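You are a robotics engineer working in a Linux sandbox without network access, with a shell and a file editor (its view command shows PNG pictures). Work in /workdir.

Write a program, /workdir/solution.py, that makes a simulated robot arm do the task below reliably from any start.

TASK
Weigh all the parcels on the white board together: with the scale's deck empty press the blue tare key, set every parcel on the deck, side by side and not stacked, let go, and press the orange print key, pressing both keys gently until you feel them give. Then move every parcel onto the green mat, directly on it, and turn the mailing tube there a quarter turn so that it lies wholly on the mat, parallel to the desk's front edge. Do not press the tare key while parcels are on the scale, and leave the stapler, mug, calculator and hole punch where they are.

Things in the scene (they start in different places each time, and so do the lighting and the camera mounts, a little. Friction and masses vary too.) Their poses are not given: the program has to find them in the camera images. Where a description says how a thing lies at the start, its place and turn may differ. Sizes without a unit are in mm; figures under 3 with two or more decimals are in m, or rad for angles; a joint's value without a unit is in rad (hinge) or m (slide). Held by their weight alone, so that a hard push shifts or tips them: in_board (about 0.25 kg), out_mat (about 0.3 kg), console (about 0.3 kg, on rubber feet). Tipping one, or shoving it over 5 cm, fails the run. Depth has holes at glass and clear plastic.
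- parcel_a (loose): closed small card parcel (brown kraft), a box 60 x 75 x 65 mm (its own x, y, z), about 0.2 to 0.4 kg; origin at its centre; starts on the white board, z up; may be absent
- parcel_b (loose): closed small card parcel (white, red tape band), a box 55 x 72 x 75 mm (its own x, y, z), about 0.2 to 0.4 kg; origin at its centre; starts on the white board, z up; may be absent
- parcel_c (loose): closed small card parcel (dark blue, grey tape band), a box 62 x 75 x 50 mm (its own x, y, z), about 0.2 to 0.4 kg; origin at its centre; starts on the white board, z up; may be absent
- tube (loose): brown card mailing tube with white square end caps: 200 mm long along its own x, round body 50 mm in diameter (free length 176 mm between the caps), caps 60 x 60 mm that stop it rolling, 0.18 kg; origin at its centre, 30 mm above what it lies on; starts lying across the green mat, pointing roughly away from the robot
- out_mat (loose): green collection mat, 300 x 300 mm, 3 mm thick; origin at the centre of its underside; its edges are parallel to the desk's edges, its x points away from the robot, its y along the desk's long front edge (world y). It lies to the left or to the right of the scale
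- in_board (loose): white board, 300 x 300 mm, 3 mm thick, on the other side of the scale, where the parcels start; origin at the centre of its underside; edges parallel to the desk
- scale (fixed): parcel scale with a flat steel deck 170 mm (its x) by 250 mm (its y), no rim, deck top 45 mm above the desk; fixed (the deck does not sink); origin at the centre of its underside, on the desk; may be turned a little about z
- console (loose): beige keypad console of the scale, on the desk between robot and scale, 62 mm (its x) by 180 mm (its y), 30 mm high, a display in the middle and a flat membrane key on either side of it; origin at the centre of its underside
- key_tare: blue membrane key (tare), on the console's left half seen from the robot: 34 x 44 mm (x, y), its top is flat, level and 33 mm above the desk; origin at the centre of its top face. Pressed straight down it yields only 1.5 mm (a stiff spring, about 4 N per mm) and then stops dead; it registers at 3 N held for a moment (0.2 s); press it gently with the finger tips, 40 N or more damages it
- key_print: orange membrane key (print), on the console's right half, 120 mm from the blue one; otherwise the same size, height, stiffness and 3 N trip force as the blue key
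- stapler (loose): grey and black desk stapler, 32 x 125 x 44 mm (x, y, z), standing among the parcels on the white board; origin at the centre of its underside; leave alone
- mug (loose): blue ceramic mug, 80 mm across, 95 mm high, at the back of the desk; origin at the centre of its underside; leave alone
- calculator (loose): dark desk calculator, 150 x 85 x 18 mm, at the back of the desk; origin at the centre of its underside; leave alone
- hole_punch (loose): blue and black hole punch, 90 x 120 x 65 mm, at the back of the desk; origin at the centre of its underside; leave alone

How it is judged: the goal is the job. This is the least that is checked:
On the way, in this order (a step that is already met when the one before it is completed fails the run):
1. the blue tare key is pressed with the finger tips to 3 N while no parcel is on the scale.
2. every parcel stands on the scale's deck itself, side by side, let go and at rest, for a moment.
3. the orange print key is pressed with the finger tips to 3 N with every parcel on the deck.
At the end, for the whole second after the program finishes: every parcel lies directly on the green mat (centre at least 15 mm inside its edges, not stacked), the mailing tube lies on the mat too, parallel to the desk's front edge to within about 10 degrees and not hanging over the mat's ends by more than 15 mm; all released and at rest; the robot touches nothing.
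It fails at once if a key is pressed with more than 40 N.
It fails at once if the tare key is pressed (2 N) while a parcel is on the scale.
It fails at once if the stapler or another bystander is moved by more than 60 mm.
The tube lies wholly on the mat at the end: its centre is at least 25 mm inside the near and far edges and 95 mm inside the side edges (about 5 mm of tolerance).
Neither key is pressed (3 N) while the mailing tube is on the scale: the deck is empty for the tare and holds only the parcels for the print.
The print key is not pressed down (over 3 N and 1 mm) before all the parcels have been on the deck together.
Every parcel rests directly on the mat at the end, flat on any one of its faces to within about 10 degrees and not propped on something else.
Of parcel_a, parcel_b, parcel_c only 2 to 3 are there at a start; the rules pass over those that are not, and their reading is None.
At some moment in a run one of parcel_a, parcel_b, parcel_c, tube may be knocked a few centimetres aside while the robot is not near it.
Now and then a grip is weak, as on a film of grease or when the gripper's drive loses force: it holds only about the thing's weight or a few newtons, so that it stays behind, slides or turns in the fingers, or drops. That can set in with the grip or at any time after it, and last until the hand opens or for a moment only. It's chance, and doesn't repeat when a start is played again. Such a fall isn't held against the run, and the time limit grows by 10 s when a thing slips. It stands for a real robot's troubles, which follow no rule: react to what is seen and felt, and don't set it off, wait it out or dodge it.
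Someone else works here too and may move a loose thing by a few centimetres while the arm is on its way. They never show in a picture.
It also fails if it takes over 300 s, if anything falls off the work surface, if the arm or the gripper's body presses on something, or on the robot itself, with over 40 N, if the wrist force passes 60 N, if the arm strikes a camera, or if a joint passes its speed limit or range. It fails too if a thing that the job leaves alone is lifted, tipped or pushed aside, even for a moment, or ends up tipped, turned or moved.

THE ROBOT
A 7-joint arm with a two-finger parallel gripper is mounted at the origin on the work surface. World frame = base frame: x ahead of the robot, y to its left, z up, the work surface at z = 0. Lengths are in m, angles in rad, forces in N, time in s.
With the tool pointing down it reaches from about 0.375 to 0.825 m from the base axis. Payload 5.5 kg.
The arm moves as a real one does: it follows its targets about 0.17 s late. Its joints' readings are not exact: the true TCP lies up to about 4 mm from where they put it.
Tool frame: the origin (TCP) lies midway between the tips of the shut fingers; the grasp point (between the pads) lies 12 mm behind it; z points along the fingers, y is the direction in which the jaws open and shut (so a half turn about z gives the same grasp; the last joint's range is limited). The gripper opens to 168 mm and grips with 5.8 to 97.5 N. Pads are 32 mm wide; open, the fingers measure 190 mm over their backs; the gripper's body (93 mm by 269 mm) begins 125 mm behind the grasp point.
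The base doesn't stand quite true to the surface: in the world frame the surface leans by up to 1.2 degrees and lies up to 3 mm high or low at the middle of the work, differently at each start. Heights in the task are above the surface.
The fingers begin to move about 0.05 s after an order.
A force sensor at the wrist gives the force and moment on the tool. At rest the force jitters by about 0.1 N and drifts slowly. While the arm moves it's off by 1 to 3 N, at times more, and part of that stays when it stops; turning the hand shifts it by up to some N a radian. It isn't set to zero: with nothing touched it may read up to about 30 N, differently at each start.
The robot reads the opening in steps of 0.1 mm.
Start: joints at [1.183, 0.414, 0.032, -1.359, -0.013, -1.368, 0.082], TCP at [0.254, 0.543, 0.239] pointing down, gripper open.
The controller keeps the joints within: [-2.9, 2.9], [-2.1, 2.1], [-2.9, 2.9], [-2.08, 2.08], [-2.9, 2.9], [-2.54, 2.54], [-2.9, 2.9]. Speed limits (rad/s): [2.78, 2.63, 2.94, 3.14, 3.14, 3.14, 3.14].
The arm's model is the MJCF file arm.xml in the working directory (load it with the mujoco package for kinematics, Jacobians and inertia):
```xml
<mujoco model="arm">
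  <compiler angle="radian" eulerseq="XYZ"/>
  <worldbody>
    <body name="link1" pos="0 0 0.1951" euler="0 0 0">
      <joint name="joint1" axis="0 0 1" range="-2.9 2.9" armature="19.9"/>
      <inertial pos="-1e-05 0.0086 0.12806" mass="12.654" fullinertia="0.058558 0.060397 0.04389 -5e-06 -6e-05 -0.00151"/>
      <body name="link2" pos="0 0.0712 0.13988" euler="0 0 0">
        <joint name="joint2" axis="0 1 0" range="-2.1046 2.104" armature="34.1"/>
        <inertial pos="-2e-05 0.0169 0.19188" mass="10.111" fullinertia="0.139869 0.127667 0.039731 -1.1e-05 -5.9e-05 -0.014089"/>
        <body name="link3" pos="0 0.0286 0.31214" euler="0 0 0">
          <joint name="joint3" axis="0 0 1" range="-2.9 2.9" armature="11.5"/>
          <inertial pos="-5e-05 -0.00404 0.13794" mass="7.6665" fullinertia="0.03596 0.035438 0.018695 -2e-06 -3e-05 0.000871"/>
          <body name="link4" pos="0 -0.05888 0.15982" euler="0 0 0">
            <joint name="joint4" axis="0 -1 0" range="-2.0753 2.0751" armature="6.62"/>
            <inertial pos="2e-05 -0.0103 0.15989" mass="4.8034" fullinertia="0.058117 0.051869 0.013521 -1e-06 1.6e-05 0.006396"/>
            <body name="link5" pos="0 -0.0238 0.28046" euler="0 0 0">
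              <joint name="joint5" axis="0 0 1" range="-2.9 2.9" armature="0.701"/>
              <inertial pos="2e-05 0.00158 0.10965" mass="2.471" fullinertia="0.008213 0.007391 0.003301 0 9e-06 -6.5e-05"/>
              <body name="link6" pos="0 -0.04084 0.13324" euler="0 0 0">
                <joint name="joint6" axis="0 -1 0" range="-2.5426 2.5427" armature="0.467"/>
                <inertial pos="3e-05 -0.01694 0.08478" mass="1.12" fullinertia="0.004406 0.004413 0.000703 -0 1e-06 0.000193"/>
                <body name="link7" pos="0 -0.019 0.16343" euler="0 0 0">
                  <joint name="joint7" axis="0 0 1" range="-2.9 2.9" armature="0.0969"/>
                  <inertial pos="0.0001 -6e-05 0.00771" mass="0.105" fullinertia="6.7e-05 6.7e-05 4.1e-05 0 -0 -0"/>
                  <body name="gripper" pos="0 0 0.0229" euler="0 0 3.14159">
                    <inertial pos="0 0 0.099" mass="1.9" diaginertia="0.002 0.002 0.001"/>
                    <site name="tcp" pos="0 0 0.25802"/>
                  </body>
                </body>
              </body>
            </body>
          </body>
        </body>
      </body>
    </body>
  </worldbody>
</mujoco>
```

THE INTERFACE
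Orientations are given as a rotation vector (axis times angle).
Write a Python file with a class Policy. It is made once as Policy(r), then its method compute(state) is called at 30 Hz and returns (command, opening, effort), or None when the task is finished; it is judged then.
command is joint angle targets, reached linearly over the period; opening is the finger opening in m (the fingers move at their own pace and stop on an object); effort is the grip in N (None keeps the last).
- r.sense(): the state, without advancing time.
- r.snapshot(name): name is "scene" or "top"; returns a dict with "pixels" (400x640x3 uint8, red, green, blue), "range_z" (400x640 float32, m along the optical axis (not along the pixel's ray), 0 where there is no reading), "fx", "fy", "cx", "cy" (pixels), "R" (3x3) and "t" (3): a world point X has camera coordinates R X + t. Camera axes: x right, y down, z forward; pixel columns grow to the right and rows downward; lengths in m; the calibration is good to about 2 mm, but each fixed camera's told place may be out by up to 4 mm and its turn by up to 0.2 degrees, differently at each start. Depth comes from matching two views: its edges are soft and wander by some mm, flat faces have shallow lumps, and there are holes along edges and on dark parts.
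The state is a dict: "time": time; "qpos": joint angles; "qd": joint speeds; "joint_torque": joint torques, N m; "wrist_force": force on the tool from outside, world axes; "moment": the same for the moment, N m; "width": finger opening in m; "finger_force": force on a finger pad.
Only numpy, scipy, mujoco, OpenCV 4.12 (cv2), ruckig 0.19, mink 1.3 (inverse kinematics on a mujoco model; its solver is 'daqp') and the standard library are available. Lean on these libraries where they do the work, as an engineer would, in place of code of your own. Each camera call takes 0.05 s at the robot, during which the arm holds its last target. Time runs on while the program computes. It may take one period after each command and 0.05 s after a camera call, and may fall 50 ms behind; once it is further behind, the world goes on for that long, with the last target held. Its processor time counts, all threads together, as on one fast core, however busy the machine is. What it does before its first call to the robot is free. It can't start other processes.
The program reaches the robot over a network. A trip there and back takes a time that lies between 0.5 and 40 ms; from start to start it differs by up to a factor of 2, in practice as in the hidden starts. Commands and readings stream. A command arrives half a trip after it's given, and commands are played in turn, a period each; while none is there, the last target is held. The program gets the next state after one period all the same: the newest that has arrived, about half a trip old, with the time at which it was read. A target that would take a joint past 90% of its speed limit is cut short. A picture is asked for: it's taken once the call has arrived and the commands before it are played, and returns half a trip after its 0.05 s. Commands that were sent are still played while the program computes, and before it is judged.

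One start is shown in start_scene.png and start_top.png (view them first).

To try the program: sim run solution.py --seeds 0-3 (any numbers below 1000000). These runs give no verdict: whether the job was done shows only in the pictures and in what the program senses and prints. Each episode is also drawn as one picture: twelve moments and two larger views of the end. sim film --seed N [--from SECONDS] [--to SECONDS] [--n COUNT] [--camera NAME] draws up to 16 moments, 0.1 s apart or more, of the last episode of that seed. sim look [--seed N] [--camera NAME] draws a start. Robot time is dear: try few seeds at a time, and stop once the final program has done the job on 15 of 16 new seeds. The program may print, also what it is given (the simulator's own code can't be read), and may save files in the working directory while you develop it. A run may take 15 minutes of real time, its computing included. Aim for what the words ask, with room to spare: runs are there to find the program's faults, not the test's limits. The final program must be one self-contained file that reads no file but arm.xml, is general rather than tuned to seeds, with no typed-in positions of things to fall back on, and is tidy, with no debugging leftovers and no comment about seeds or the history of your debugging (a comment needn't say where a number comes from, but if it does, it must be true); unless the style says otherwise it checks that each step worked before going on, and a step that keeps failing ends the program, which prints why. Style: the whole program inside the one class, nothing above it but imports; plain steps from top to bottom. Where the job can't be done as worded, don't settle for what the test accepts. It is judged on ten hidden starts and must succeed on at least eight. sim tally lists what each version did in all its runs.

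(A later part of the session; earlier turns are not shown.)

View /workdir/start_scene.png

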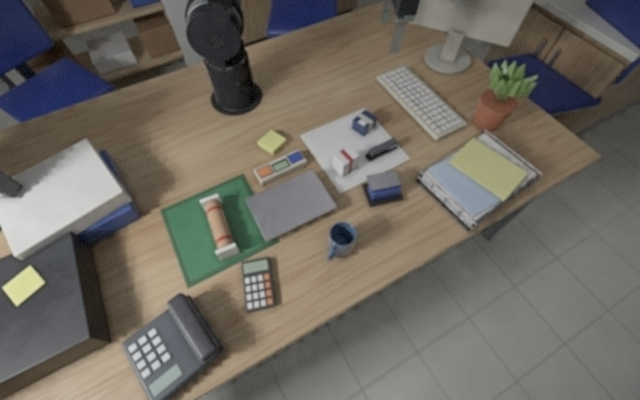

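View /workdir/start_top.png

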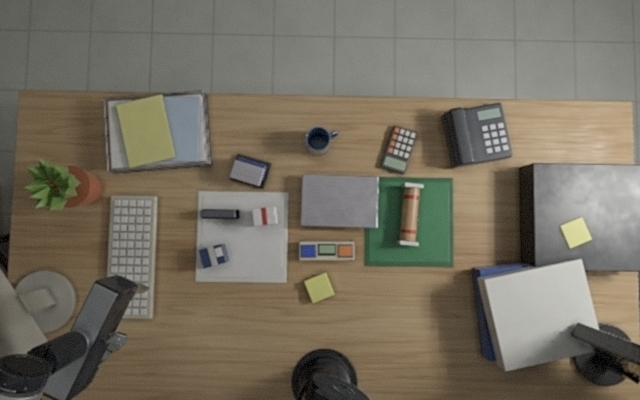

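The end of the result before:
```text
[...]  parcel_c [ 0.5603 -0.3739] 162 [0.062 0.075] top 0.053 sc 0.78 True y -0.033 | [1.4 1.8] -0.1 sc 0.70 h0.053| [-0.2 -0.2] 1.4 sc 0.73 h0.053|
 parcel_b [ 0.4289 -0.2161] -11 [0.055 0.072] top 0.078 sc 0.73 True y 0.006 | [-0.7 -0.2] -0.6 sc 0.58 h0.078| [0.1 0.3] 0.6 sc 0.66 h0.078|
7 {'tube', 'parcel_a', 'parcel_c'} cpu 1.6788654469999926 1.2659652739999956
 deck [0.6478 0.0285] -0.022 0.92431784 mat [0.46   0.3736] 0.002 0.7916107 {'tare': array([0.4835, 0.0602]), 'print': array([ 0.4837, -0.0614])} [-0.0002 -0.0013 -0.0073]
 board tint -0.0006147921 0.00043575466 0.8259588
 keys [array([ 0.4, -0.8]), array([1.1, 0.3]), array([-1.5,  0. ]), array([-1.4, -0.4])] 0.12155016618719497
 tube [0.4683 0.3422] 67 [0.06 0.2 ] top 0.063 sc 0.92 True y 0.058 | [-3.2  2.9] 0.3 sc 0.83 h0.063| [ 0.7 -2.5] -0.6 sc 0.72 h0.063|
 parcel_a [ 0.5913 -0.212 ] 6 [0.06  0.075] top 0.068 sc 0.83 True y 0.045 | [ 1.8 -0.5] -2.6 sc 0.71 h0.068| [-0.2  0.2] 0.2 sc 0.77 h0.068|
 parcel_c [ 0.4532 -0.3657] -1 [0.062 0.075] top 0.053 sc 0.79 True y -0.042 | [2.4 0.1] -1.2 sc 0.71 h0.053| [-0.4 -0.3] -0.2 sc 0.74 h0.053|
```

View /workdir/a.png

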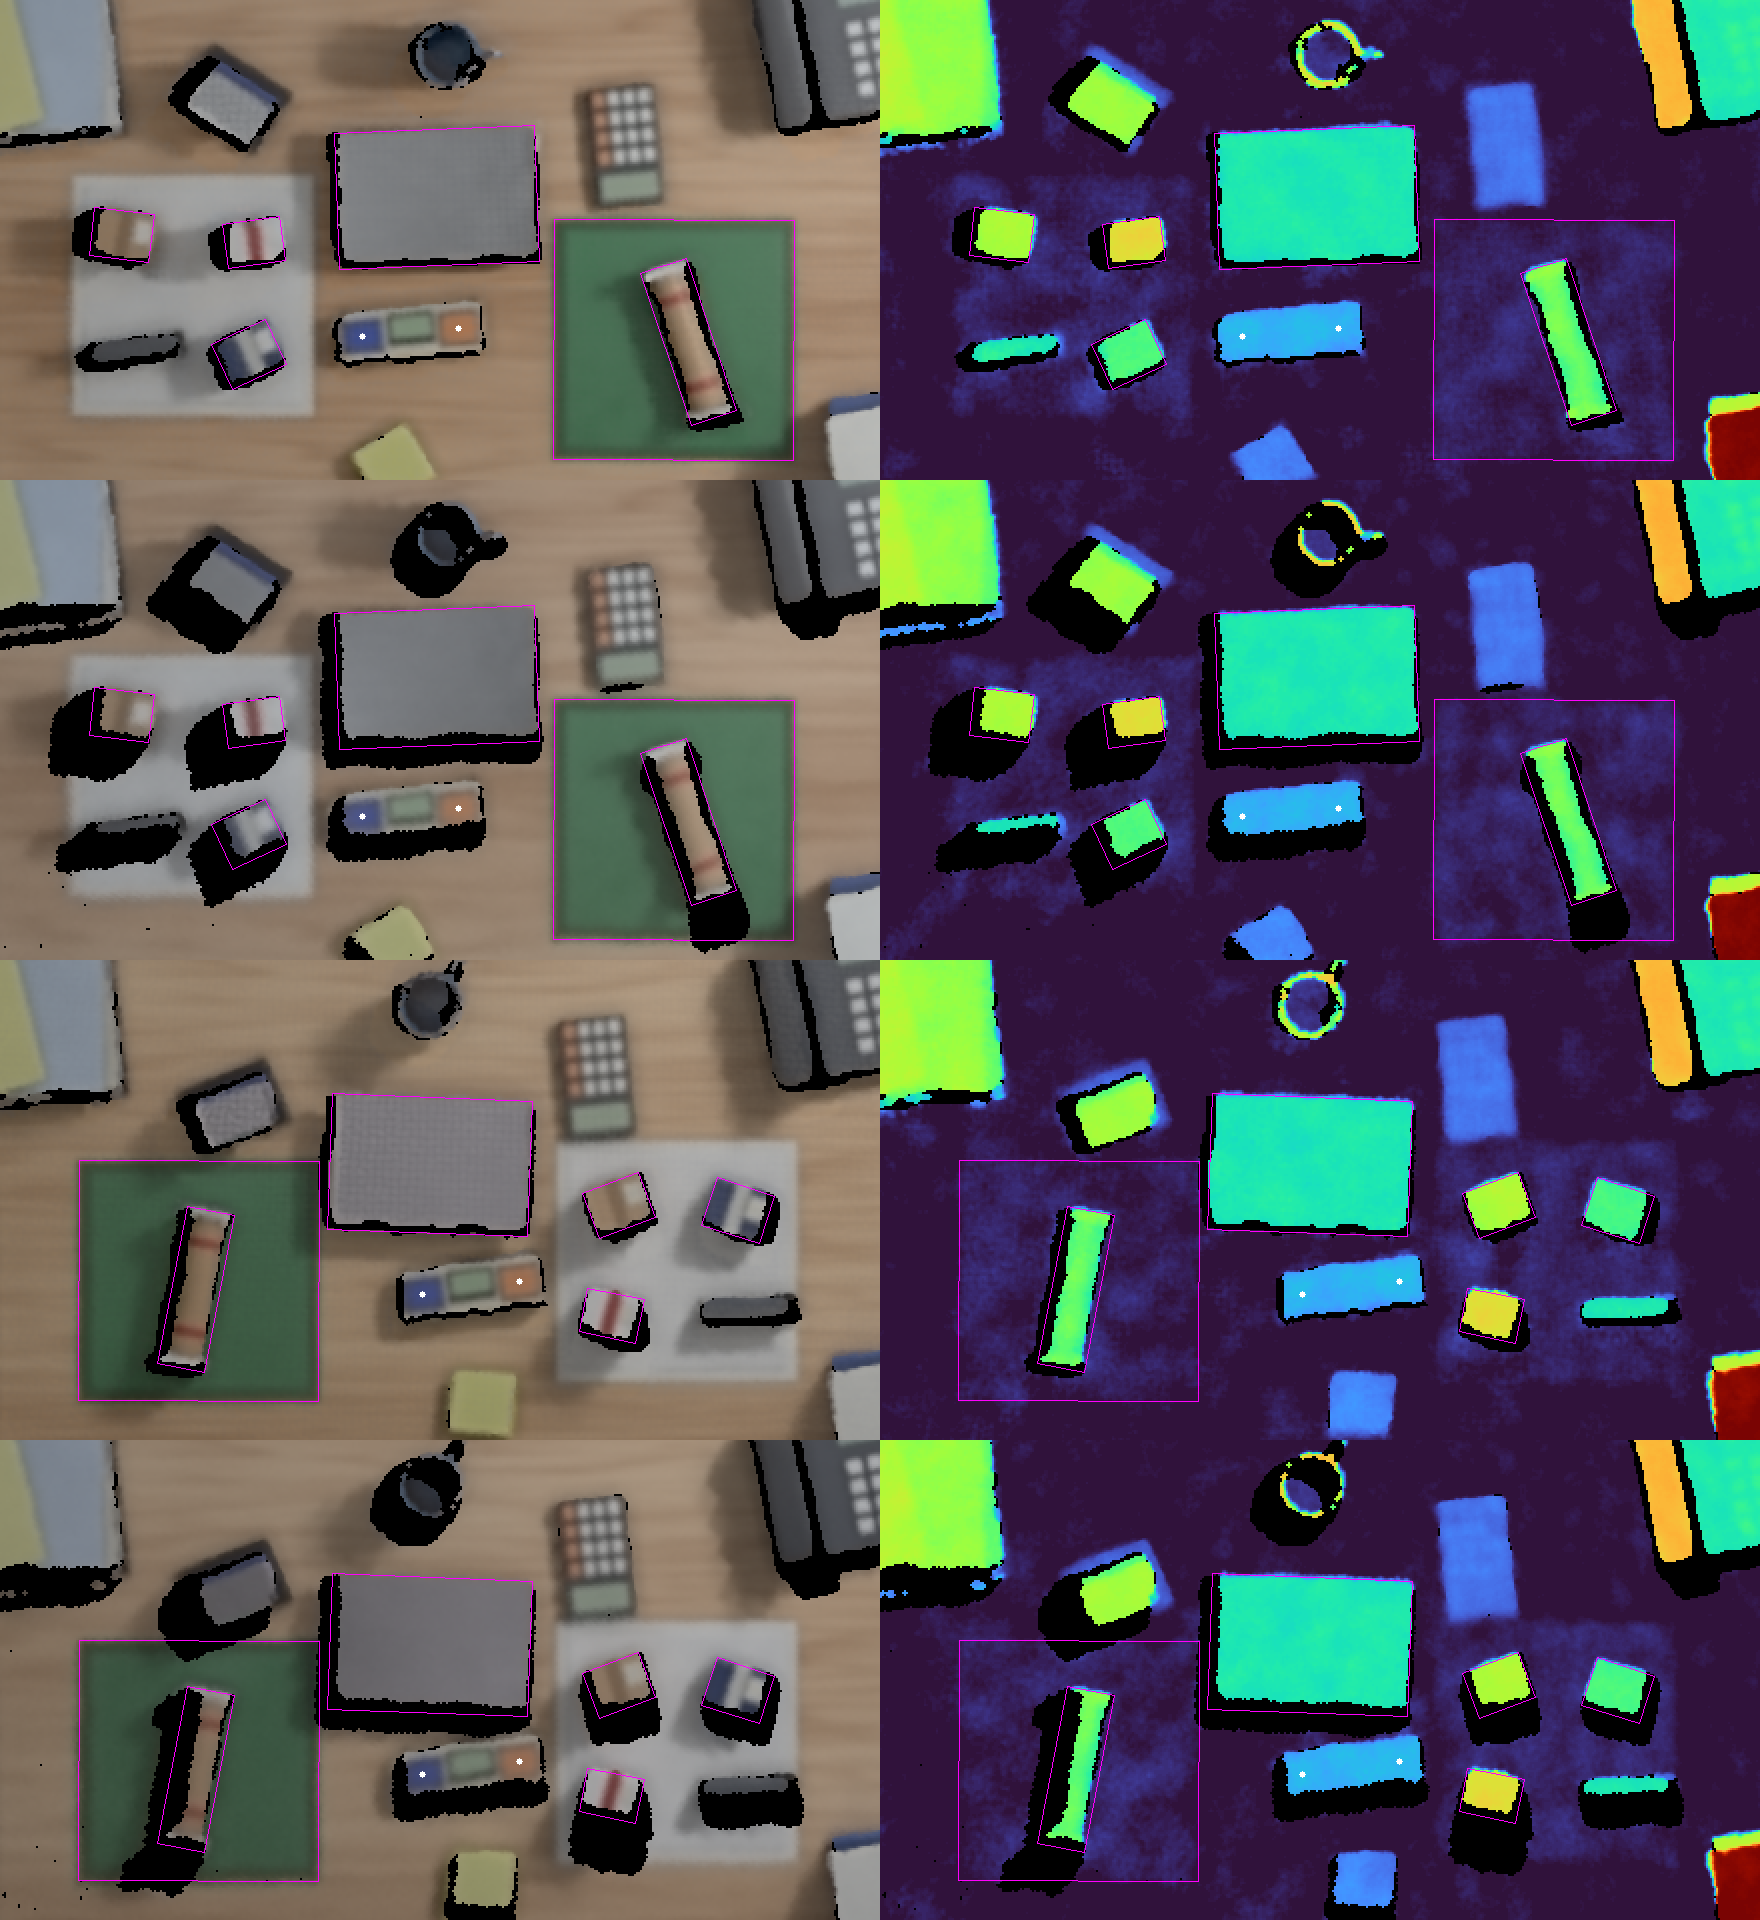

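```bash
cd /workdir; python - <<'E'
s=open('solution.py').read()
def between(a,b,new):
    global s
    i=s.index(a); j=s.index(b,i); s=s[:i]+new+s[j:]
between('    # Where things are set down','    REACH','''    # Where things are set down, from the centre of the deck or the mat, by number of parcels.
    DECK_SLOTS = {2: [(0.0, -0.058), (0.0, 0.058)], 3: [(0.036, -0.076), (-0.036, 0.0), (0.036, 0.076)]}
    MAT_SLOTS = {2: [(0.060, -0.060), (0.060, 0.060)], 3: [(0.060, -0.095), (0.060, 0.0), (0.060, 0.095)]}
    TUBE_SLOT = (-0.075, 0.0)

''')
s=s.replace("REACH = (0.375, 0.825)","REACH = (0.380, 0.810)")
s=s.replace("    TRIES = 5\n","    THINNEST_THING = 0.040\n    TRIES = 4\n")
s=s.replace("        self.r = r\n","        self.r = r\n        cv2.setNumThreads(1)\n")
between("        self.posture_task = ","        self.joint_limits","        self.elbow_task = mink.PostureTask(model, cost=[0, 0, 0.05, 0, 0, 0, 0])\n")
s=s.replace("self.things, self.keys = {}, {}","self.things = {}")
between('    def job(self):','    # ------------------------------------------------------------------- seeing','''    def job(self):
        self.survey()
        yield from self.tare()
        yield from self.weigh()
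        yield from self.clear_onto_mat()
        print(f"Done at {self.state['time']:.1f} s")

    def tare(self):
        yield from self.inspect(["keys"], near=self.keys["tare"])
        if any(self.outside(thing.xy, self.deck) < 0 for thing in self.things.values()):
            raise self.Failure("the deck is not empty, so the scale cannot be tared")
        yield from self.press_key("tare")

    def weigh(self):
        """Load the deck and print. The print counts if all is on the deck before and after it."""
        for _ in range(self.TRIES):
            yield from self.arrange(self.parcel_names, self.deck)
            yield from self.inspect(["keys", *self.parcel_names], near=self.keys["print"])
            if self.misplaced(self.parcel_names, self.deck):
                continue
            yield from self.press_key("print")
            yield from self.inspect(self.parcel_names, near=self.keys["print"])
            if not self.misplaced(self.parcel_names, self.deck):
                return
        raise self.Failure("the parcels do not stay on the deck")

    def clear_onto_mat(self):
        """Turn the tube, which makes room, then bring the parcels."""
        for _ in range(self.TRIES):
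            yield from self.arrange(["tube"], self.mat)
            yield from self.arrange(self.parcel_names, self.mat)
            yield from self.inspect(self.things)
            if not self.misplaced(self.things, self.mat):
                return
        raise self.Failure("the things do not stay in place on the mat")

    def arrange(self, names, area):
        """Bring the named things onto the deck or the mat, the nearest first."""
        attempts = dict.fromkeys(names, 0)
        while waiting := self.misplaced(names, area):
            name = min(waiting, key=lambda n: np.linalg.norm(self.things[n].xy - area.xy))
            attempts[name] += 1
            if attempts[name] > self.TRIES:
                raise self.Failure(f"{name} is still not in place after {self.TRIES} tries")
            if trouble := (yield from self.transfer(name, area)):
                print(f"{self.state['time']:.1f} s, {name}: {trouble}")
                yield from self.move(z=self.TRAVEL_HEIGHT)
                self.things[name].flat = False    # not in place until it is seen to be
                yield from self.inspect([name], near=self.pose[:2])

    def misplaced(self, names, area):
        """Those of the named things that do not lie flat and wholly on the area (the tube: along y)."""
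        def in_place(name, thing):
            return (thing.flat and thing.base == area.top
                    and self.outside(self.spread(thing.size, thing.xy, thing.yaw), area).max() < 0.003
                    and (name != "tube" or abs(np.sin(thing.yaw)) < np.sin(np.radians(4))))

        return [name for name in names if not in_place(name, self.things[name])]

    # ----------------------------------------------------------------- handling

    def press_key(self, name):
        """Press with the shut finger tips until the key has given and the force has held."""
        for _ in range(self.TRIES):
            along = self.keys["tare"] - self.keys["print"]
            self.opening = 0.0
            yield from self.move(self.keys[name], yaw=self.wrist_yaw(np.arctan2(-along[0], along[1]), self.keys[name]))
            yield from self.set_fingers(0.0)
            yield from self.move(z=self.KEY_TOP + 0.014)
            yield from self.zero_force()

            feel = []
            while self.push() < self.KEY_FORCE and self.pose[2] > self.KEY_TOP - 0.014:
                speed = np.interp(self.push(), [0.5, 2.5, self.KEY_FORCE], [0.005, 0.002, 0.0007])
                yield self.command(self.pose - [0, 0, speed * self.PERIOD, 0])
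                feel.append((self.push(), self.measured_height()))
            held = []
            for _ in range(15):
                yield self.command(self.pose)
                held.append(self.push())
            touch_height = max((z for force, z in feel[::-1] if force > 1.5), default=-1)
            give = touch_height - self.measured_height()

            yield from self.move(z=self.pose[2] + 0.010, speed=0.1)
            yield from self.wait(0.3)
            force = min(held) - max(self.push(), 0)
            yield from self.move(z=self.TRAVEL_HEIGHT)
            print(f"{self.state['time']:.1f} s, {name} key: {force:.1f} N, gave {1000 * max(give, 0):.1f} mm")
            if force > 4.0 and give > 0.0005:
                return
            yield from self.inspect(["keys"], near=self.keys[name])
        raise self.Failure(f"the {name} key does not give")

    def transfer(self, name, area):
        """Pick a thing up and set it down on the area. Returns what went wrong, if anything."""
        thing = self.things[name]
        self.opening = thing.size[0] + 0.048
        yield from self.inspect([name], near=thing.xy, yaw=thing.yaw)
        if not self.misplaced([name], area):
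            return None
        thing, terrain = self.things[name], self.terrain(without=name)
        grasp = self.plan_grasp(name, terrain)
        spot = self.plan_spot(name, grasp, area, terrain)
        route, height = self.plan_route(grasp, spot, terrain)

        self.opening = grasp.opening
        yield from self.move(grasp.xy, yaw=grasp.yaw)
        yield from self.set_fingers(grasp.opening)
        yield from self.move(z=thing.top + 0.014)
        yield from self.zero_force()
        if (yield from self.descend(grasp.z, speed=0.03, force=7.0)):
            return "the fingers met something on the way down"
        yield from self.wait(0.15)
        yield from self.set_fingers(0.0)
        if not self.THINNEST_THING < self.state["width"] < max(grasp.size[0] + 0.015, 0.08):
            yield from self.set_fingers(grasp.opening)
            return "it is not between the fingers"

        yield from self.move(z=height, speed=0.15)
        yield from self.wait(0.25)
        for xy, yaw in route:
            if self.holding():
                yield from self.move(xy, yaw=yaw, speed=0.25)
        if self.holding():
            yield from self.move(z=area.top + grasp.thickness + 0.008, speed=0.15)
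            yield from self.zero_force()
        if not self.holding():
            return "it slipped from the fingers"

        rest_height = area.top + grasp.z - thing.base
        touched = (yield from self.descend(rest_height + 0.008, speed=0.025, force=6.0)) \\
            or (yield from self.descend(rest_height - 0.008, speed=0.008, force=6.0))
        settled = touched and self.holding() and abs(self.pose[2] - rest_height) < 0.008
        yield from self.set_fingers(max(self.state["width"], grasp.size[0]) + 0.024)
        yield from self.move(z=self.TRAVEL_HEIGHT)
        self.things[name] = SimpleNamespace(xy=spot.centre, yaw=spot.yaw, size=grasp.size, flat=True,
                                            base=area.top, top=area.top + grasp.thickness)
        return None if settled else "it did not touch down where expected"

    def inspect(self, wanted, near=None, yaw=None):
        """Look with the hand beside a place; if that fails, with the arm out of the way."""
        if near is not None:
            away = near - self.scene_camera_xy
            xy = near + 0.09 * away / np.linalg.norm(away)
            xy *= np.clip(np.linalg.norm(xy), *self.REACH) / np.linalg.norm(xy)
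            yield from self.move(xy, self.TRAVEL_HEIGHT, self.wrist_yaw(yaw or 0.0, xy))
            yield from self.wait(0.2)
            if self.look() >= set(wanted):
                return
        xy = self.start_pose[:2]
        yield from self.move(xy, self.start_pose[2], self.wrist_yaw(self.start_pose[3], xy))
        for _ in range(self.TRIES):
            yield from self.wait(0.3)
            if not (missing := set(wanted) - self.look(whole=True)):
                return
        raise self.Failure(f"cannot find {', '.join(sorted(missing))}")

    # ----------------------------------------------------------------- planning

    def plan_grasp(self, name, terrain):
        """The grasp that leaves most room on both sides of each finger."""
        thing = self.things[name]
        thickness = thing.top - thing.base
        deep = thing.base + max(thickness / 2 - 0.012, 0.014)
        options = []
        for z in (deep,) if name == "tube" else (deep, thing.top - 0.018):
            room, body_room = self.room(terrain, z - 0.008), self.room(terrain, z + self.BODY_HEIGHT - 0.012)
            for across in (0,) if name == "tube" else (0, 1):
                size, yaw = np.roll(thing.size, across), thing.yaw + across * np.pi / 2
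                for shift, gap in product((0, -0.008, 0.008, -0.016, 0.016), (0.024, 0.018, 0.012, 0.007)):
                    xy = thing.xy + shift * self.axes(yaw)[1]
                    free = min(gap, room[self.cell_of(self.fingers(size[0], gap, xy, yaw))].min(),
                               body_room[self.cell_of(self.spread(self.BODY_SIZE, xy, yaw))].min())
                    merit = free - 0.4 * abs(shift) - 0.4 * size[0] - 0.010 * (z != deep)
                    if free > 0.002 and self.in_reach(xy):
                        options.append(SimpleNamespace(merit=merit, xy=xy, z=z, yaw=yaw, size=size,
                                                       opening=size[0] + 2 * gap, thickness=thickness))
        if not options:
            raise self.Failure(f"there is no room for the fingers beside {name}, or it is out of reach")
        grasp = max(options, key=lambda option: option.merit)
        grasp.yaw = self.wrist_yaw(grasp.yaw, grasp.xy)
        grasp.offset = self.axes(grasp.yaw) @ (thing.xy - grasp.xy)
        return grasp

    def plan_spot(self, name, grasp, area, terrain):
        """The place nearest to the furthest free slot where the thing and the fingers have room."""
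        slots = (self.DECK_SLOTS if area is self.deck else self.MAT_SLOTS)[len(self.parcel_names)]
        slots = area.xy + np.array([self.TUBE_SLOT] if name == "tube" else slots) @ self.axes(area.yaw)
        others = [thing for other, thing in self.things.items() if other != name]
        slot = max(slots, key=lambda xy: (all(self.outside(xy, thing) > 0.01 for thing in others),
                                          abs(xy[1] - grasp.xy[1])))
        room = self.room(terrain, area.top + 0.008)
        steps = 0.004 * np.arange(-60, 61)
        candidates = slot + np.array(list(product(steps, steps))) @ self.axes(area.yaw)

        options = []
        for turn in (0,) if name == "tube" else (0, np.pi / 2):
            yaw = self.wrist_yaw(area.yaw + turn, slot, grasp.yaw)
            offset = grasp.offset @ self.axes(yaw)
            slack = (area.size - np.roll(grasp.size, int(turn > 0))) / 2 - 0.008
            centres = candidates[np.all(np.abs((candidates - area.xy) @ self.axes(area.yaw).T) < slack, axis=1)]
            centres = centres[self.in_reach(centres - offset)]
            if len(centres):
                outline = np.vstack([self.spread(grasp.size, 0, yaw), self.fingers(grasp.size[0], 0.012, -offset, yaw)])
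                free = room[self.cell_of(centres[:, None] + outline)].min(axis=1)
                merit = 20 * np.minimum(free, 0.010) - np.linalg.norm(centres - slot, axis=1) - 0.04 * turn
                best = merit.argmax()
                if free[best] > 0.002:
                    options.append(SimpleNamespace(merit=merit[best], centre=centres[best],
                                                   xy=centres[best] - offset, yaw=yaw))
        if not options:
            raise self.Failure(f"there is no room to set {name} down")
        return max(options, key=lambda option: option.merit)

    def plan_route(self, grasp, spot, terrain):
        """A low, short route that passes over as little as possible, and the height for it.

        At that height the thing clears everything even if it hangs from the very finger tips.
        """
        size = grasp.size + 2 * np.abs(grasp.offset) + [0.040, 0.024]
        delicate = (terrain > 0.012) & ((terrain > self.DECK_TOP) | ~self.covers(self.deck, 0.012))
        goal = (spot.xy, spot.yaw)
        routes = [[goal]] + [[(np.array(xy), (grasp.yaw + spot.yaw) / 2), goal]
                             for xy in product(np.linspace(*self.REACH, 12), np.linspace(grasp.xy[1], spot.xy[1], 4))
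                             if self.in_reach(np.array(xy))]
        options = []
        for route in routes:
            stops = [self.polar([*xy, 0, yaw]) for xy, yaw in [(grasp.xy, grasp.yaw), *route]]
            poses = np.array([self.cartesian(p) for a, b in zip(stops, stops[1:]) for p in np.linspace(a, b, 14)])
            swept = self.cell_of(np.array([self.spread(size, pose[:2], pose[3]) for pose in poses]))
            lengths = np.linalg.norm(np.diff(poses[:, :2], axis=0), axis=1)
            exposure = lengths @ delicate[swept].mean(axis=1)[1:]
            height = max(terrain[swept].max(), grasp.z - grasp.thickness / 2) + grasp.thickness + 0.008
            options.append((lengths.sum() + 40 * exposure + 2 * height + 0.1 * len(route), route, height))
        return min(options, key=lambda option: option[0])[1:]

    def terrain(self, without):
        """The height of everything on the desk but one thing."""
        height = self.clutter.copy()
        for name, thing in self.things.items():
            if name != without:
                height = np.maximum(height, thing.top * self.covers(thing, 0.001))
        return height

    def room(self, terrain, level):
        """Each cell's distance to the nearest cell that is higher than the level."""
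        return self.CELL * cv2.distanceTransform(np.uint8(terrain <= level), cv2.DIST_L2, 5)

    def fingers(self, width, gap, xy, yaw):
        """Points on what the fingers sweep as they open by a gap from a thing of this width."""
        sweep = gap + self.FINGER_THICKNESS
        out = self.axes(yaw)[0] * (width + sweep) / 2
        return np.vstack([self.spread((sweep, self.PAD_WIDTH), xy + side * out, yaw) for side in (-1, 1)])

    def in_reach(self, xy):
        radius = np.linalg.norm(xy, axis=-1)
        return (radius >= self.REACH[0]) & (radius <= self.REACH[1])

    def wrist_yaw(self, yaw, xy, last=None):
        """Of the half turns of yaw that the last joint allows at xy, the nearest to the last yaw."""
        neutral = np.arctan2(xy[1], xy[0]) - np.pi / 2
        allowed = [y for y in yaw + np.pi * np.arange(-4, 5) if abs(y - neutral) < 2.3]
        return min(allowed, key=lambda y: abs(y - (self.pose[3] if last is None else last)))

    # ------------------------------------------------------------------- moving

    def move(self, xy=None, z=None, yaw=None, speed=0.4):
        """Move the hand; what is not given stays as it is."""
        for pose in self.path(xy, z, yaw, speed):
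            yield self.command(pose)

    def descend(self, z, speed, force):
        """Go down until the hand is pushed back with this force; returns whether it was."""
        poses = list(self.path(None, z, None, speed))
        for pose in poses:
            yield self.command(pose)
            if self.push() > force:
                yield self.command([*pose[:2], self.measured_height(), pose[3]])
                return True
        return False

    def path(self, xy, z, yaw, speed):
        """Poses a period apart, straight in polar coordinates so as to swing round the base."""
        goal = [*(self.pose[:2] if xy is None else xy), self.pose[2] if z is None else z,
                self.pose[3] if yaw is None else yaw]
        order, motion = ruckig.InputParameter(4), ruckig.Trajectory(4)
        order.current_position, order.target_position = self.polar(self.pose), self.polar(goal)
        scale = np.array([1.0, 1.8, 1.0, 4.0])
        order.max_velocity, order.max_acceleration, order.max_jerk = speed * scale, 1.0 * scale, 8.0 * scale
        order.synchronization = ruckig.Synchronization.Phase
        ruckig.Ruckig(4).calculate(order, motion)
        for time in np.arange(self.PERIOD, motion.duration + self.PERIOD, self.PERIOD):
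            yield self.cartesian(motion.at_time(min(time, motion.duration))[0])

    def set_fingers(self, opening):
        """Open or shut the fingers and wait until they have arrived or stopped."""
        self.opening, widths = opening, []
        while abs(self.state["width"] - opening) > 0.002 and (len(widths) < 10 or np.ptp(widths[-6:]) > 0.0003):
            yield self.command(self.pose)
            widths.append(self.state["width"])

    def wait(self, seconds):
        for _ in range(round(seconds / self.PERIOD)):
            yield self.command(self.pose)

    def zero_force(self):
        """Let the arm come to rest and take what the wrist reads then as zero."""
        yield from self.wait(0.35)
        readings = []
        for _ in range(4):
            yield self.command(self.pose)
            readings.append(self.state["wrist_force"][2])
        self.force_zero = np.mean(readings)

    def push(self):
        return self.state["wrist_force"][2] - self.force_zero

    def holding(self):
        return self.state["width"] > self.THINNEST_THING

    def measured_pose(self):
        self.measured_arm.update(np.array(self.state["qpos"]))
        tcp = self.measured_arm.get_transform_frame_to_world("tcp", "site")
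        jaws = tcp.rotation().as_matrix()[:, 1]
        return np.append((tcp.translation() - self.desk_origin) @ self.desk_turn, np.arctan2(jaws[1], jaws[0]))

    def measured_height(self):
        return self.measured_pose()[2]

    def command(self, pose):
        """The command that puts the hand at a pose."""
        self.pose = np.array(pose, float)
        cos, sin = np.cos(pose[3]), np.sin(pose[3])
        turn = self.desk_turn @ [[-sin, cos, 0], [cos, sin, 0], [0, 0, -1]]
        self.hand_task.set_target(mink.SE3.from_rotation_and_translation(
            mink.SO3.from_matrix(turn), self.desk_origin + self.desk_turn @ self.pose[:3]))
        # Close to the base the elbow would fold past its limit; swinging it aside spares it.
        swing = np.interp(np.hypot(*pose[:2]), [self.REACH[0], 0.50], [self.SWING, 0.0])
        self.elbow_task.set_target(np.array([0, 0, swing, 0, 0, 0, 0]))
        for _ in range(3):
            speeds = mink.solve_ik(self.arm, [self.hand_task, self.elbow_task], self.PERIOD, "daqp",
                                   damping=1e-6, limits=self.joint_limits)
            self.arm.integrate_inplace(speeds, self.PERIOD)
        return self.arm.q, self.opening, self.GRIP_FORCE

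''')
s=s.replace("    TRIES = 4\n","    TRIES = 4\n    SWING = 0.8\n")
s=s.replace("from types import","from itertools import product\nfrom types import")
s=s.replace("for turn, _ in frames.values()]).mean()","for turn, _ in frames.values()]).mean().as_matrix()")
s=s.replace('''        self.to_desk = dict(frames)
''','''        self.to_desk, self.white = dict(frames), dict.fromkeys(frames, 1.0)
''')
s=s.replace('''        # Each camera is a few mm out; make the two agree on where the mat and the board are.''','''        # Make the two cameras agree on where the mat and the board are, and that the board is white.''')
s=s.replace('''            anchors[camera] = (mat.xy + board.xy) / 2
''','''            anchors[camera] = (mat.xy + board.xy) / 2
            bare_board = self.covers(board, -0.02) & view.known & (view.height < 0.012)
            self.white[camera] = np.array([np.median(c[bare_board]) for c in (view.red, view.green, view.blue)])
''')
s=s.replace("*colours[keep].T]","*(colours[keep] / self.white[camera]).T]")
between("        self.clutter = np.where","    def look(",'''        self.clutter = np.zeros(self.MAP_SHAPE, np.float32)
        self.update_clutter(view)
        self.bare_desk = cv2.dilate(self.clutter, np.ones((3, 3)))

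        self.arm.update(np.array(self.state["qpos"]))
        self.pose = self.start_pose = self.measured_pose()
        self.opening = self.state["width"]

''')
between("        self.keys = self.find_keys(view) or","        unexplained = ",'''        keys, mat = self.find_keys(view), self.find_mat(view)
        self.keys = keys or self.keys
        if mat and mat.score > 0.5:
            self.mat.xy = mat.xy

''')
between("        update = view","    def capture",'''        self.clutter = np.minimum(self.clutter, np.where(self.covered(self.things, 0.010), self.bare_desk, np.inf))
        self.update_clutter(view)
        return set(seen) | ({"keys"} if keys else set())

    def update_clutter(self, view):
        """Note the height of all that is not a parcel or the tube. Edges, which do not show, count as high."""
        visible = view.known & ~self.covered(self.things, 0.010)
        height = np.where(visible & (view.height > 0.012), view.height, 0)
        height[self.covers(self.deck, 0.008) & (height < self.DECK_TOP + 0.012)] = 0
        edges = cv2.dilate(height, np.ones((5, 5)))
        height = np.where(visible, height, np.maximum(self.clutter, edges))
        self.clutter = np.float32(np.maximum(height, self.DECK_TOP * self.covers(self.deck, 0.002) - 1e-6))

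''')
s=s.replace("np.radians(np.arange(0, 180, 6)), 0.6)","np.radians(np.arange(0, 180, 6)))")
s=s.replace('''+ 5 * self.tint_error(view, name, middle)
''','''+ 8 * self.tint_error(view, name, middle)
                    if last := self.things.get(name):    # it is most likely still as it was
                        parcel.score += 0.08 * (abs(parcel.top - last.top) < 0.001) \\
                            + 0.08 * (np.linalg.norm(parcel.xy - last.xy) < 0.06)
''')
s=s.replace("self.outside(offsets, np.zeros(2), yaw, size)","self.beyond(offsets, 0, yaw, size)").replace("self.outside(cells, best.xy, best.yaw, size)","self.outside(cells, best)").replace("self.outside(cells[edge], pose","self.beyond(cells[edge], pose")
between("    def outside(","    def covered(",'''    @staticmethod
    def polar(pose):
        return [np.hypot(pose[0], pose[1]), np.arctan2(pose[1], pose[0]), pose[2], pose[3]]

    @staticmethod
    def cartesian(pose):
        return np.array([pose[0] * np.cos(pose[1]), pose[0] * np.sin(pose[1]), pose[2], pose[3]])

    def spread(self, size, xy, yaw):
        """Points spread over a rectangle, its edges included."""
        lines = [np.linspace(-side / 2, side / 2, int(side / 0.012) + 2) for side in size]
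        return xy + np.stack(np.meshgrid(*lines), axis=-1).reshape(-1, 2) @ self.axes(yaw)

    def beyond(self, points, xy, yaw, size):
        """How far points lie outside a rectangle (negative inside)."""
        excess = np.abs((points - xy) @ self.axes(yaw).T) - size / 2
        return np.maximum(excess[..., 0], excess[..., 1])

    def outside(self, points, thing):
        return self.beyond(points, thing.xy, thing.yaw, thing.size)

    def covers(self, thing, margin):
        return self.outside(self.cells, thing) < margin

''')
s=s.replace("        yellow -= self.tint\n","")
open('solution.py','w').write(s)
E
cat > ik.py <<'E'
from off import *
d=pickle.load(open('data/s0.pkl','rb'))
for sw in (.8,-.8,0):
    p=Policy(R(d)); p.state=d['st']; p.survey(); p.SWING=sw
    for xy in ((.38,0),(.40,0),(.3,-.24),(.43,0),(.46,0),(.81,0)):
        qs=[c[0] for c in p.move(np.array(xy),.205,p.wrist_yaw(0,xy))]; n=len(qs)
        t=time.process_time(); qs+=[c[0] for c in p.move(z=.015)]; t=(time.process_time()-t)/(len(qs)-n)
        p.state=dict(p.state,qpos=qs[-1]); e=p.measured_pose()-p.pose
        qs+=[c[0] for c in p.move(z=.205)]
        print(sw,xy,p.state['qpos'],e[:3]*1000,np.abs(np.diff(qs,axis=0)).max()*30,t)
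E
export OMP_NUM_THREADS=1 OPENBLAS_NUM_THREADS=1; python ik.py; python off.py | grep -E "parcel|tube"
```

```text
0.8 (0.38, 0) [ 0.2284  0.3752 -0.1798 -2.0553  0.1286 -0.7623 -1.6067] [22.1599 -0.2484  5.9294] 1.7302336259173496 0.000654817451612913
0.8 (0.4, 0) [ 0.1504  0.3673 -0.0865 -2.0553  0.0764 -0.7541 -1.5584] [16.8853 -0.1763  4.7596] 1.6292067785397646 0.0004607241612903218
0.8 (0.3, -0.24) [-0.4674  0.3798 -0.1477 -2.0553  0.1052 -0.7596 -2.255 ] [ 16.0541 -12.9658   5.6426] 1.6710509072886637 0.0004449601935483884
0.8 (0.43, 0) [ 0.0345  0.3617  0.0532 -2.0553 -0.0012 -0.7441 -1.4856] [ 9.2216 -0.0869  2.7859] 1.5218657846307222 0.00043313496774194203
0.8 (0.46, 0) [-0.0782  0.3631  0.1912 -2.0553 -0.0792 -0.7365 -1.411 ] [ 1.6918 -0.0145  0.5421] 0.9468267308161682 0.000483037580645159
0.8 (0.81, 0) [ 0.0452  1.0571 -0.     -0.7729  0.0138 -1.3149 -1.5291] [-0. -0.  0.] 1.8396586957050176 0.0004415776774193477
-0.8 (0.38, 0) [ 0.7037  0.623  -0.8    -1.9908  0.6424 -0.8016 -2.0453] [-0.  0.  0.] 1.1824269184513436 0.0005737029354838556
-0.8 (0.4, 0) [ 0.6074  0.5693 -0.6667 -1.9734  0.5165 -0.7757 -1.9352] [-0.  0.  0.] 0.8629245188564061 0.0005427584838709575
-0.8 (0.3, -0.24) [ 0.0114  0.6241 -0.7721 -1.9808  0.6178 -0.7985 -2.6935] [-0. -0.  0.] 0.9204358479556501 0.0007519424838709578
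-0.8 (0.43, 0) [ 0.4514  0.5137 -0.4667 -1.9501  0.347  -0.7589 -1.7903] [-0. -0.  0.] 0.8953266581802466 0.0005399815483871021
-0.8 (0.46, 0) [ 0.2894  0.4805 -0.2667 -1.929   0.1974 -0.7597 -1.6635] [-0.  0.  0.] 0.9024086726198888 0.0005566046774193482
-0.8 (0.81, 0) [ 0.0452  1.0571 -0.     -0.7729  0.0138 -1.3149 -1.5291] [-0.  0.  0.] 1.8396586957049577 0.0005512018709677454
0 (0.38, 0) [ 0.4205  0.4235 -0.4005 -2.0553  0.2689 -0.7301 -1.7245] [ 9.1304 -0.1079  1.9027] 1.4740603313819152 0.0006054444838709736
0 (0.4, 0) [ 0.3108  0.3989 -0.27   -2.0553  0.1819 -0.7223 -1.6483] [ 6.0352 -0.0658  1.42  ] 1.3123977824343123 0.0004981576451612854
0 (0.3, -0.24) [-0.2834  0.423  -0.3591 -2.0553  0.2372 -0.7264 -2.3665] [ 6.2857 -5.0801  1.7565] 1.4578273652263514 0.0005368399999999936
0 (0.43, 0) [ 0.1465  0.3764 -0.0757 -2.0553  0.0639 -0.7177 -1.5431] [ 1.668  -0.0162  0.4555] 0.9784997103824788 0.0005650617419354765
0 (0.46, 0) [ 0.0795  0.4003  0.     -2.0082  0.02   -0.7362 -1.5061] [-0.  0.  0.] 0.9366428200725652 0.0004915816129031985
0 (0.81, 0) [ 0.0452  1.0571 -0.     -0.7729  0.0138 -1.3149 -1.5291] [-0.  0. -0.] 1.8396586957049144 0.0005488148709677348
0 {'tube', 'parcel_a', 'keys', 'parcel_b', 'parcel_c'} cpu 1.86348937 1.3689812189999997
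 tube [ 0.4462 -0.3123] 108 [0.06 0.2 ] top 0.063 sc 0.93 True y 0.052 | [-1.2  2.5] 0.1 sc 0.82 h0.063| [ 0.9 -2.3] 0.1 sc 0.87 h0.063|
 parcel_a [0.5797 0.3965] -7 [0.06  0.075] top 0.068 sc 0.97 True y 0.051 | [0.4 1.2] -0.9 sc 0.88 h0.068| [-0.2 -0.8] 0.6 sc 0.86 h0.068|
 parcel_c [0.4309 0.2376] 25 [0.062 0.075] top 0.053 sc 0.95 True y -0.044 | [1.  1.9] -3.0 sc 0.87 h0.053| [-0.3 -0.7] 2.4 sc 0.69 h0.053|
 parcel_b [0.5706 0.2311] 8 [0.055 0.072] top 0.078 sc 0.92 True y 0.001 | [0.7 1.3] 0.8 sc 0.78 h0.078| [-0.1 -0.3] -0.8 sc 0.81 h0.078|
1 {'tube', 'parcel_a', 'keys', 'parcel_b', 'parcel_c'} cpu 1.8114976160000005 1.3048275539999992
 tube [ 0.4946 -0.3123] 79 [0.06 0.2 ] top 0.063 sc 0.90 True y 0.053 | [-2.1  2.7] -0.6 sc 0.80 h0.063| [ 0.4 -0.6] 0.4 sc 0.84 h0.063|
 parcel_a [0.438  0.2273] 160 [0.06  0.075] top 0.068 sc 1.01 True y 0.054 | [-0.9  2.5] 2.2 sc 0.94 h0.068| [ 0.  -1.9] -0.4 sc 0.76 h0.068|
 parcel_c [0.4348 0.3988] 164 [0.062 0.075] top 0.053 sc 0.95 True y -0.045 | [-0.   1.9] 1.9 sc 0.89 h0.053| [-7.7 -5.4] -89.6 sc 0.62 h0.053|
 parcel_b [0.5626 0.2226] 20 [0.055 0.072] top 0.078 sc 0.90 True y 0.002 | [3.4 0. ] -3.0 sc 0.86 h0.078| [-0.5 -0.3] 0.4 sc 0.76 h0.078|
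2 {'parcel_b', 'tube', 'keys', 'parcel_c'} cpu 1.602788921000002 1.5588378259999978
 tube [ 0.5237 -0.3139] 94 [0.06 0.2 ] top 0.063 sc 0.90 True y 0.053 | [0.4 1.4] -1.2 sc 0.73 h0.063| [ 0.2 -1.3] 0.8 sc 0.86 h0.063|
 parcel_c [0.5742 0.4392] -0 [0.062 0.075] top 0.053 sc 0.93 True y -0.046 | [-1.  -2.1] 1.0 sc 0.85 h0.053| [-0.   0.2] -0.7 sc 0.79 h0.053|
 parcel_b [0.4345 0.442 ] 16 [0.055 0.072] top 0.078 sc 0.90 True y 0.003 | [ 3.1 -1.3] 2.5 sc 0.91 h0.078| [-0.3  0.1] -1.5 sc 0.73 h0.078|
3 {'tube', 'parcel_a', 'keys', 'parcel_b', 'parcel_c'} cpu 1.7148442550000027 1.4272107540000007
 tube [0.4894 0.3716] 101 [0.06 0.2 ] top 0.063 sc 0.83 True y 0.056 | [0.6 2.1] -0.3 sc 0.78 h0.063| NONE |
 parcel_a [ 0.4147 -0.3494] 12 [0.06  0.075] top 0.068 sc 0.96 True y 0.050 | [-0.7 -0.1] -2.5 sc 0.91 h0.068| [0.3 0.2] 1.7 sc 0.77 h0.068|
 parcel_c [ 0.5404 -0.1942] -1 [0.062 0.075] top 0.053 sc 0.92 True y -0.044 | [2.6 0.6] -3.2 sc 0.83 h0.053| [-0.7 -0.5] 0.9 sc 0.84 h0.053|
 parcel_b [ 0.4001 -0.1965] -8 [0.055 0.072] top 0.078 sc 0.86 True y 0.002 | [-1.3 -1.1] -2.1 sc 0.76 h0.078| [0.3 1.5] -0.1 sc 0.73 h0.078|
4 {'tube', 'parcel_a', 'keys', 'parcel_b', 'parcel_c'} cpu 1.4550336550000011 1.3265902300000008
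 tube [ 0.4628 -0.2203] 99 [0.06 0.2 ] top 0.063 sc 0.90 True y 0.050 | [-0.4  1.6] -0.0 sc 0.78 h0.063| [ 0.5 -1.2] -0.3 sc 0.82 h0.063|
 parcel_a [0.4191 0.2773] -14 [0.06  0.075] top 0.068 sc 0.95 True y 0.052 | [-1.9 -0.7] 0.5 sc 0.90 h0.068| [ 0.5 -0.1] -0.4 sc 0.79 h0.068|
 parcel_b [0.5613 0.4242] 4 [0.055 0.072] top 0.078 sc 0.93 True y 0.001 | [2.1 1. ] 3.9 sc 0.90 h0.078| [ 0.1 -1.5] 0.6 sc 0.82 h0.078|
 parcel_c [0.4242 0.4325] 2 [0.062 0.075] top 0.053 sc 0.88 True y -0.039 | [ 0.7 -0.3] 1.3 sc 0.86 h0.053| [-0.1 -1. ] -0.4 sc 0.61 h0.053|
5 {'tube', 'parcel_a', 'keys', 'parcel_c'} cpu 1.6636433870000005 0.9955028769999998
 tube [0.4917 0.2955] 81 [0.06 0.2 ] top 0.063 sc 0.88 True y 0.057 | [-3.1  1.8] -0.1 sc 0.83 h0.063| [ 0.6 -1.8] 0.2 sc 0.63 h0.063|
 parcel_c [ 0.4497 -0.2167] 168 [0.062 0.075] top 0.053 sc 1.01 True y -0.040 | [-3.   2.5] -4.0 sc 0.88 h0.053| [ 0.3 -2. ] 1.3 sc 0.85 h0.053|
 parcel_a [ 0.4638 -0.3802] 12 [0.06  0.075] top 0.068 sc 0.98 True y 0.047 | [-1.5  2.6] -10.6 sc 0.92 h0.068| [ 0.7 -2.9] 1.3 sc 0.77 h0.068|
6 {'tube', 'parcel_a', 'keys', 'parcel_b', 'parcel_c'} cpu 1.6651360859999897 1.558025035
 tube [0.4619 0.3035] 79 [0.06 0.2 ] top 0.063 sc 0.90 True y 0.059 | [0.8 0.8] 0.6 sc 0.82 h0.063| [-0.2 -1.1] -0.4 sc 0.63 h0.063|
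 parcel_a [ 0.5668 -0.2248] 20 [0.06  0.075] top 0.068 sc 0.99 True y 0.050 | [1.  1.3] -4.8 sc 0.92 h0.068| [-0.  -0.6] 0.8 sc 0.86 h0.068|
 parcel_c [ 0.5603 -0.3739] 162 [0.062 0.075] top 0.053 sc 0.94 True y -0.035 | [1.4 1.8] -0.1 sc 0.88 h0.053| [-0.2 -0.2] 1.4 sc 0.89 h0.053|
 parcel_b [ 0.4289 -0.2161] -11 [0.055 0.072] top 0.078 sc 0.89 True y 0.005 | [-0.7 -0.2] -0.6 sc 0.76 h0.078| [0.1 0.3] 0.6 sc 0.81 h0.078|
7 {'tube', 'parcel_a', 'keys', 'parcel_c'} cpu 1.520278017999999 1.0802205139999899
 tube [0.4683 0.3422] 67 [0.06 0.2 ] top 0.063 sc 0.92 True y 0.059 | [-3.2  2.9] 0.3 sc 0.83 h0.063| [ 0.7 -2.5] -0.6 sc 0.72 h0.063|
 parcel_a [ 0.5913 -0.212 ] 6 [0.06  0.075] top 0.068 sc 0.99 True y 0.046 | [ 1.8 -0.5] -2.6 sc 0.87 h0.068| [-0.2  0.2] 0.2 sc 0.93 h0.068|
 parcel_c [ 0.4532 -0.3657] -1 [0.062 0.075] top 0.053 sc 0.95 True y -0.041 | [2.4 0.1] -1.2 sc 0.87 h0.053| [-0.4 -0.3] -0.2 sc 0.90 h0.053|
```

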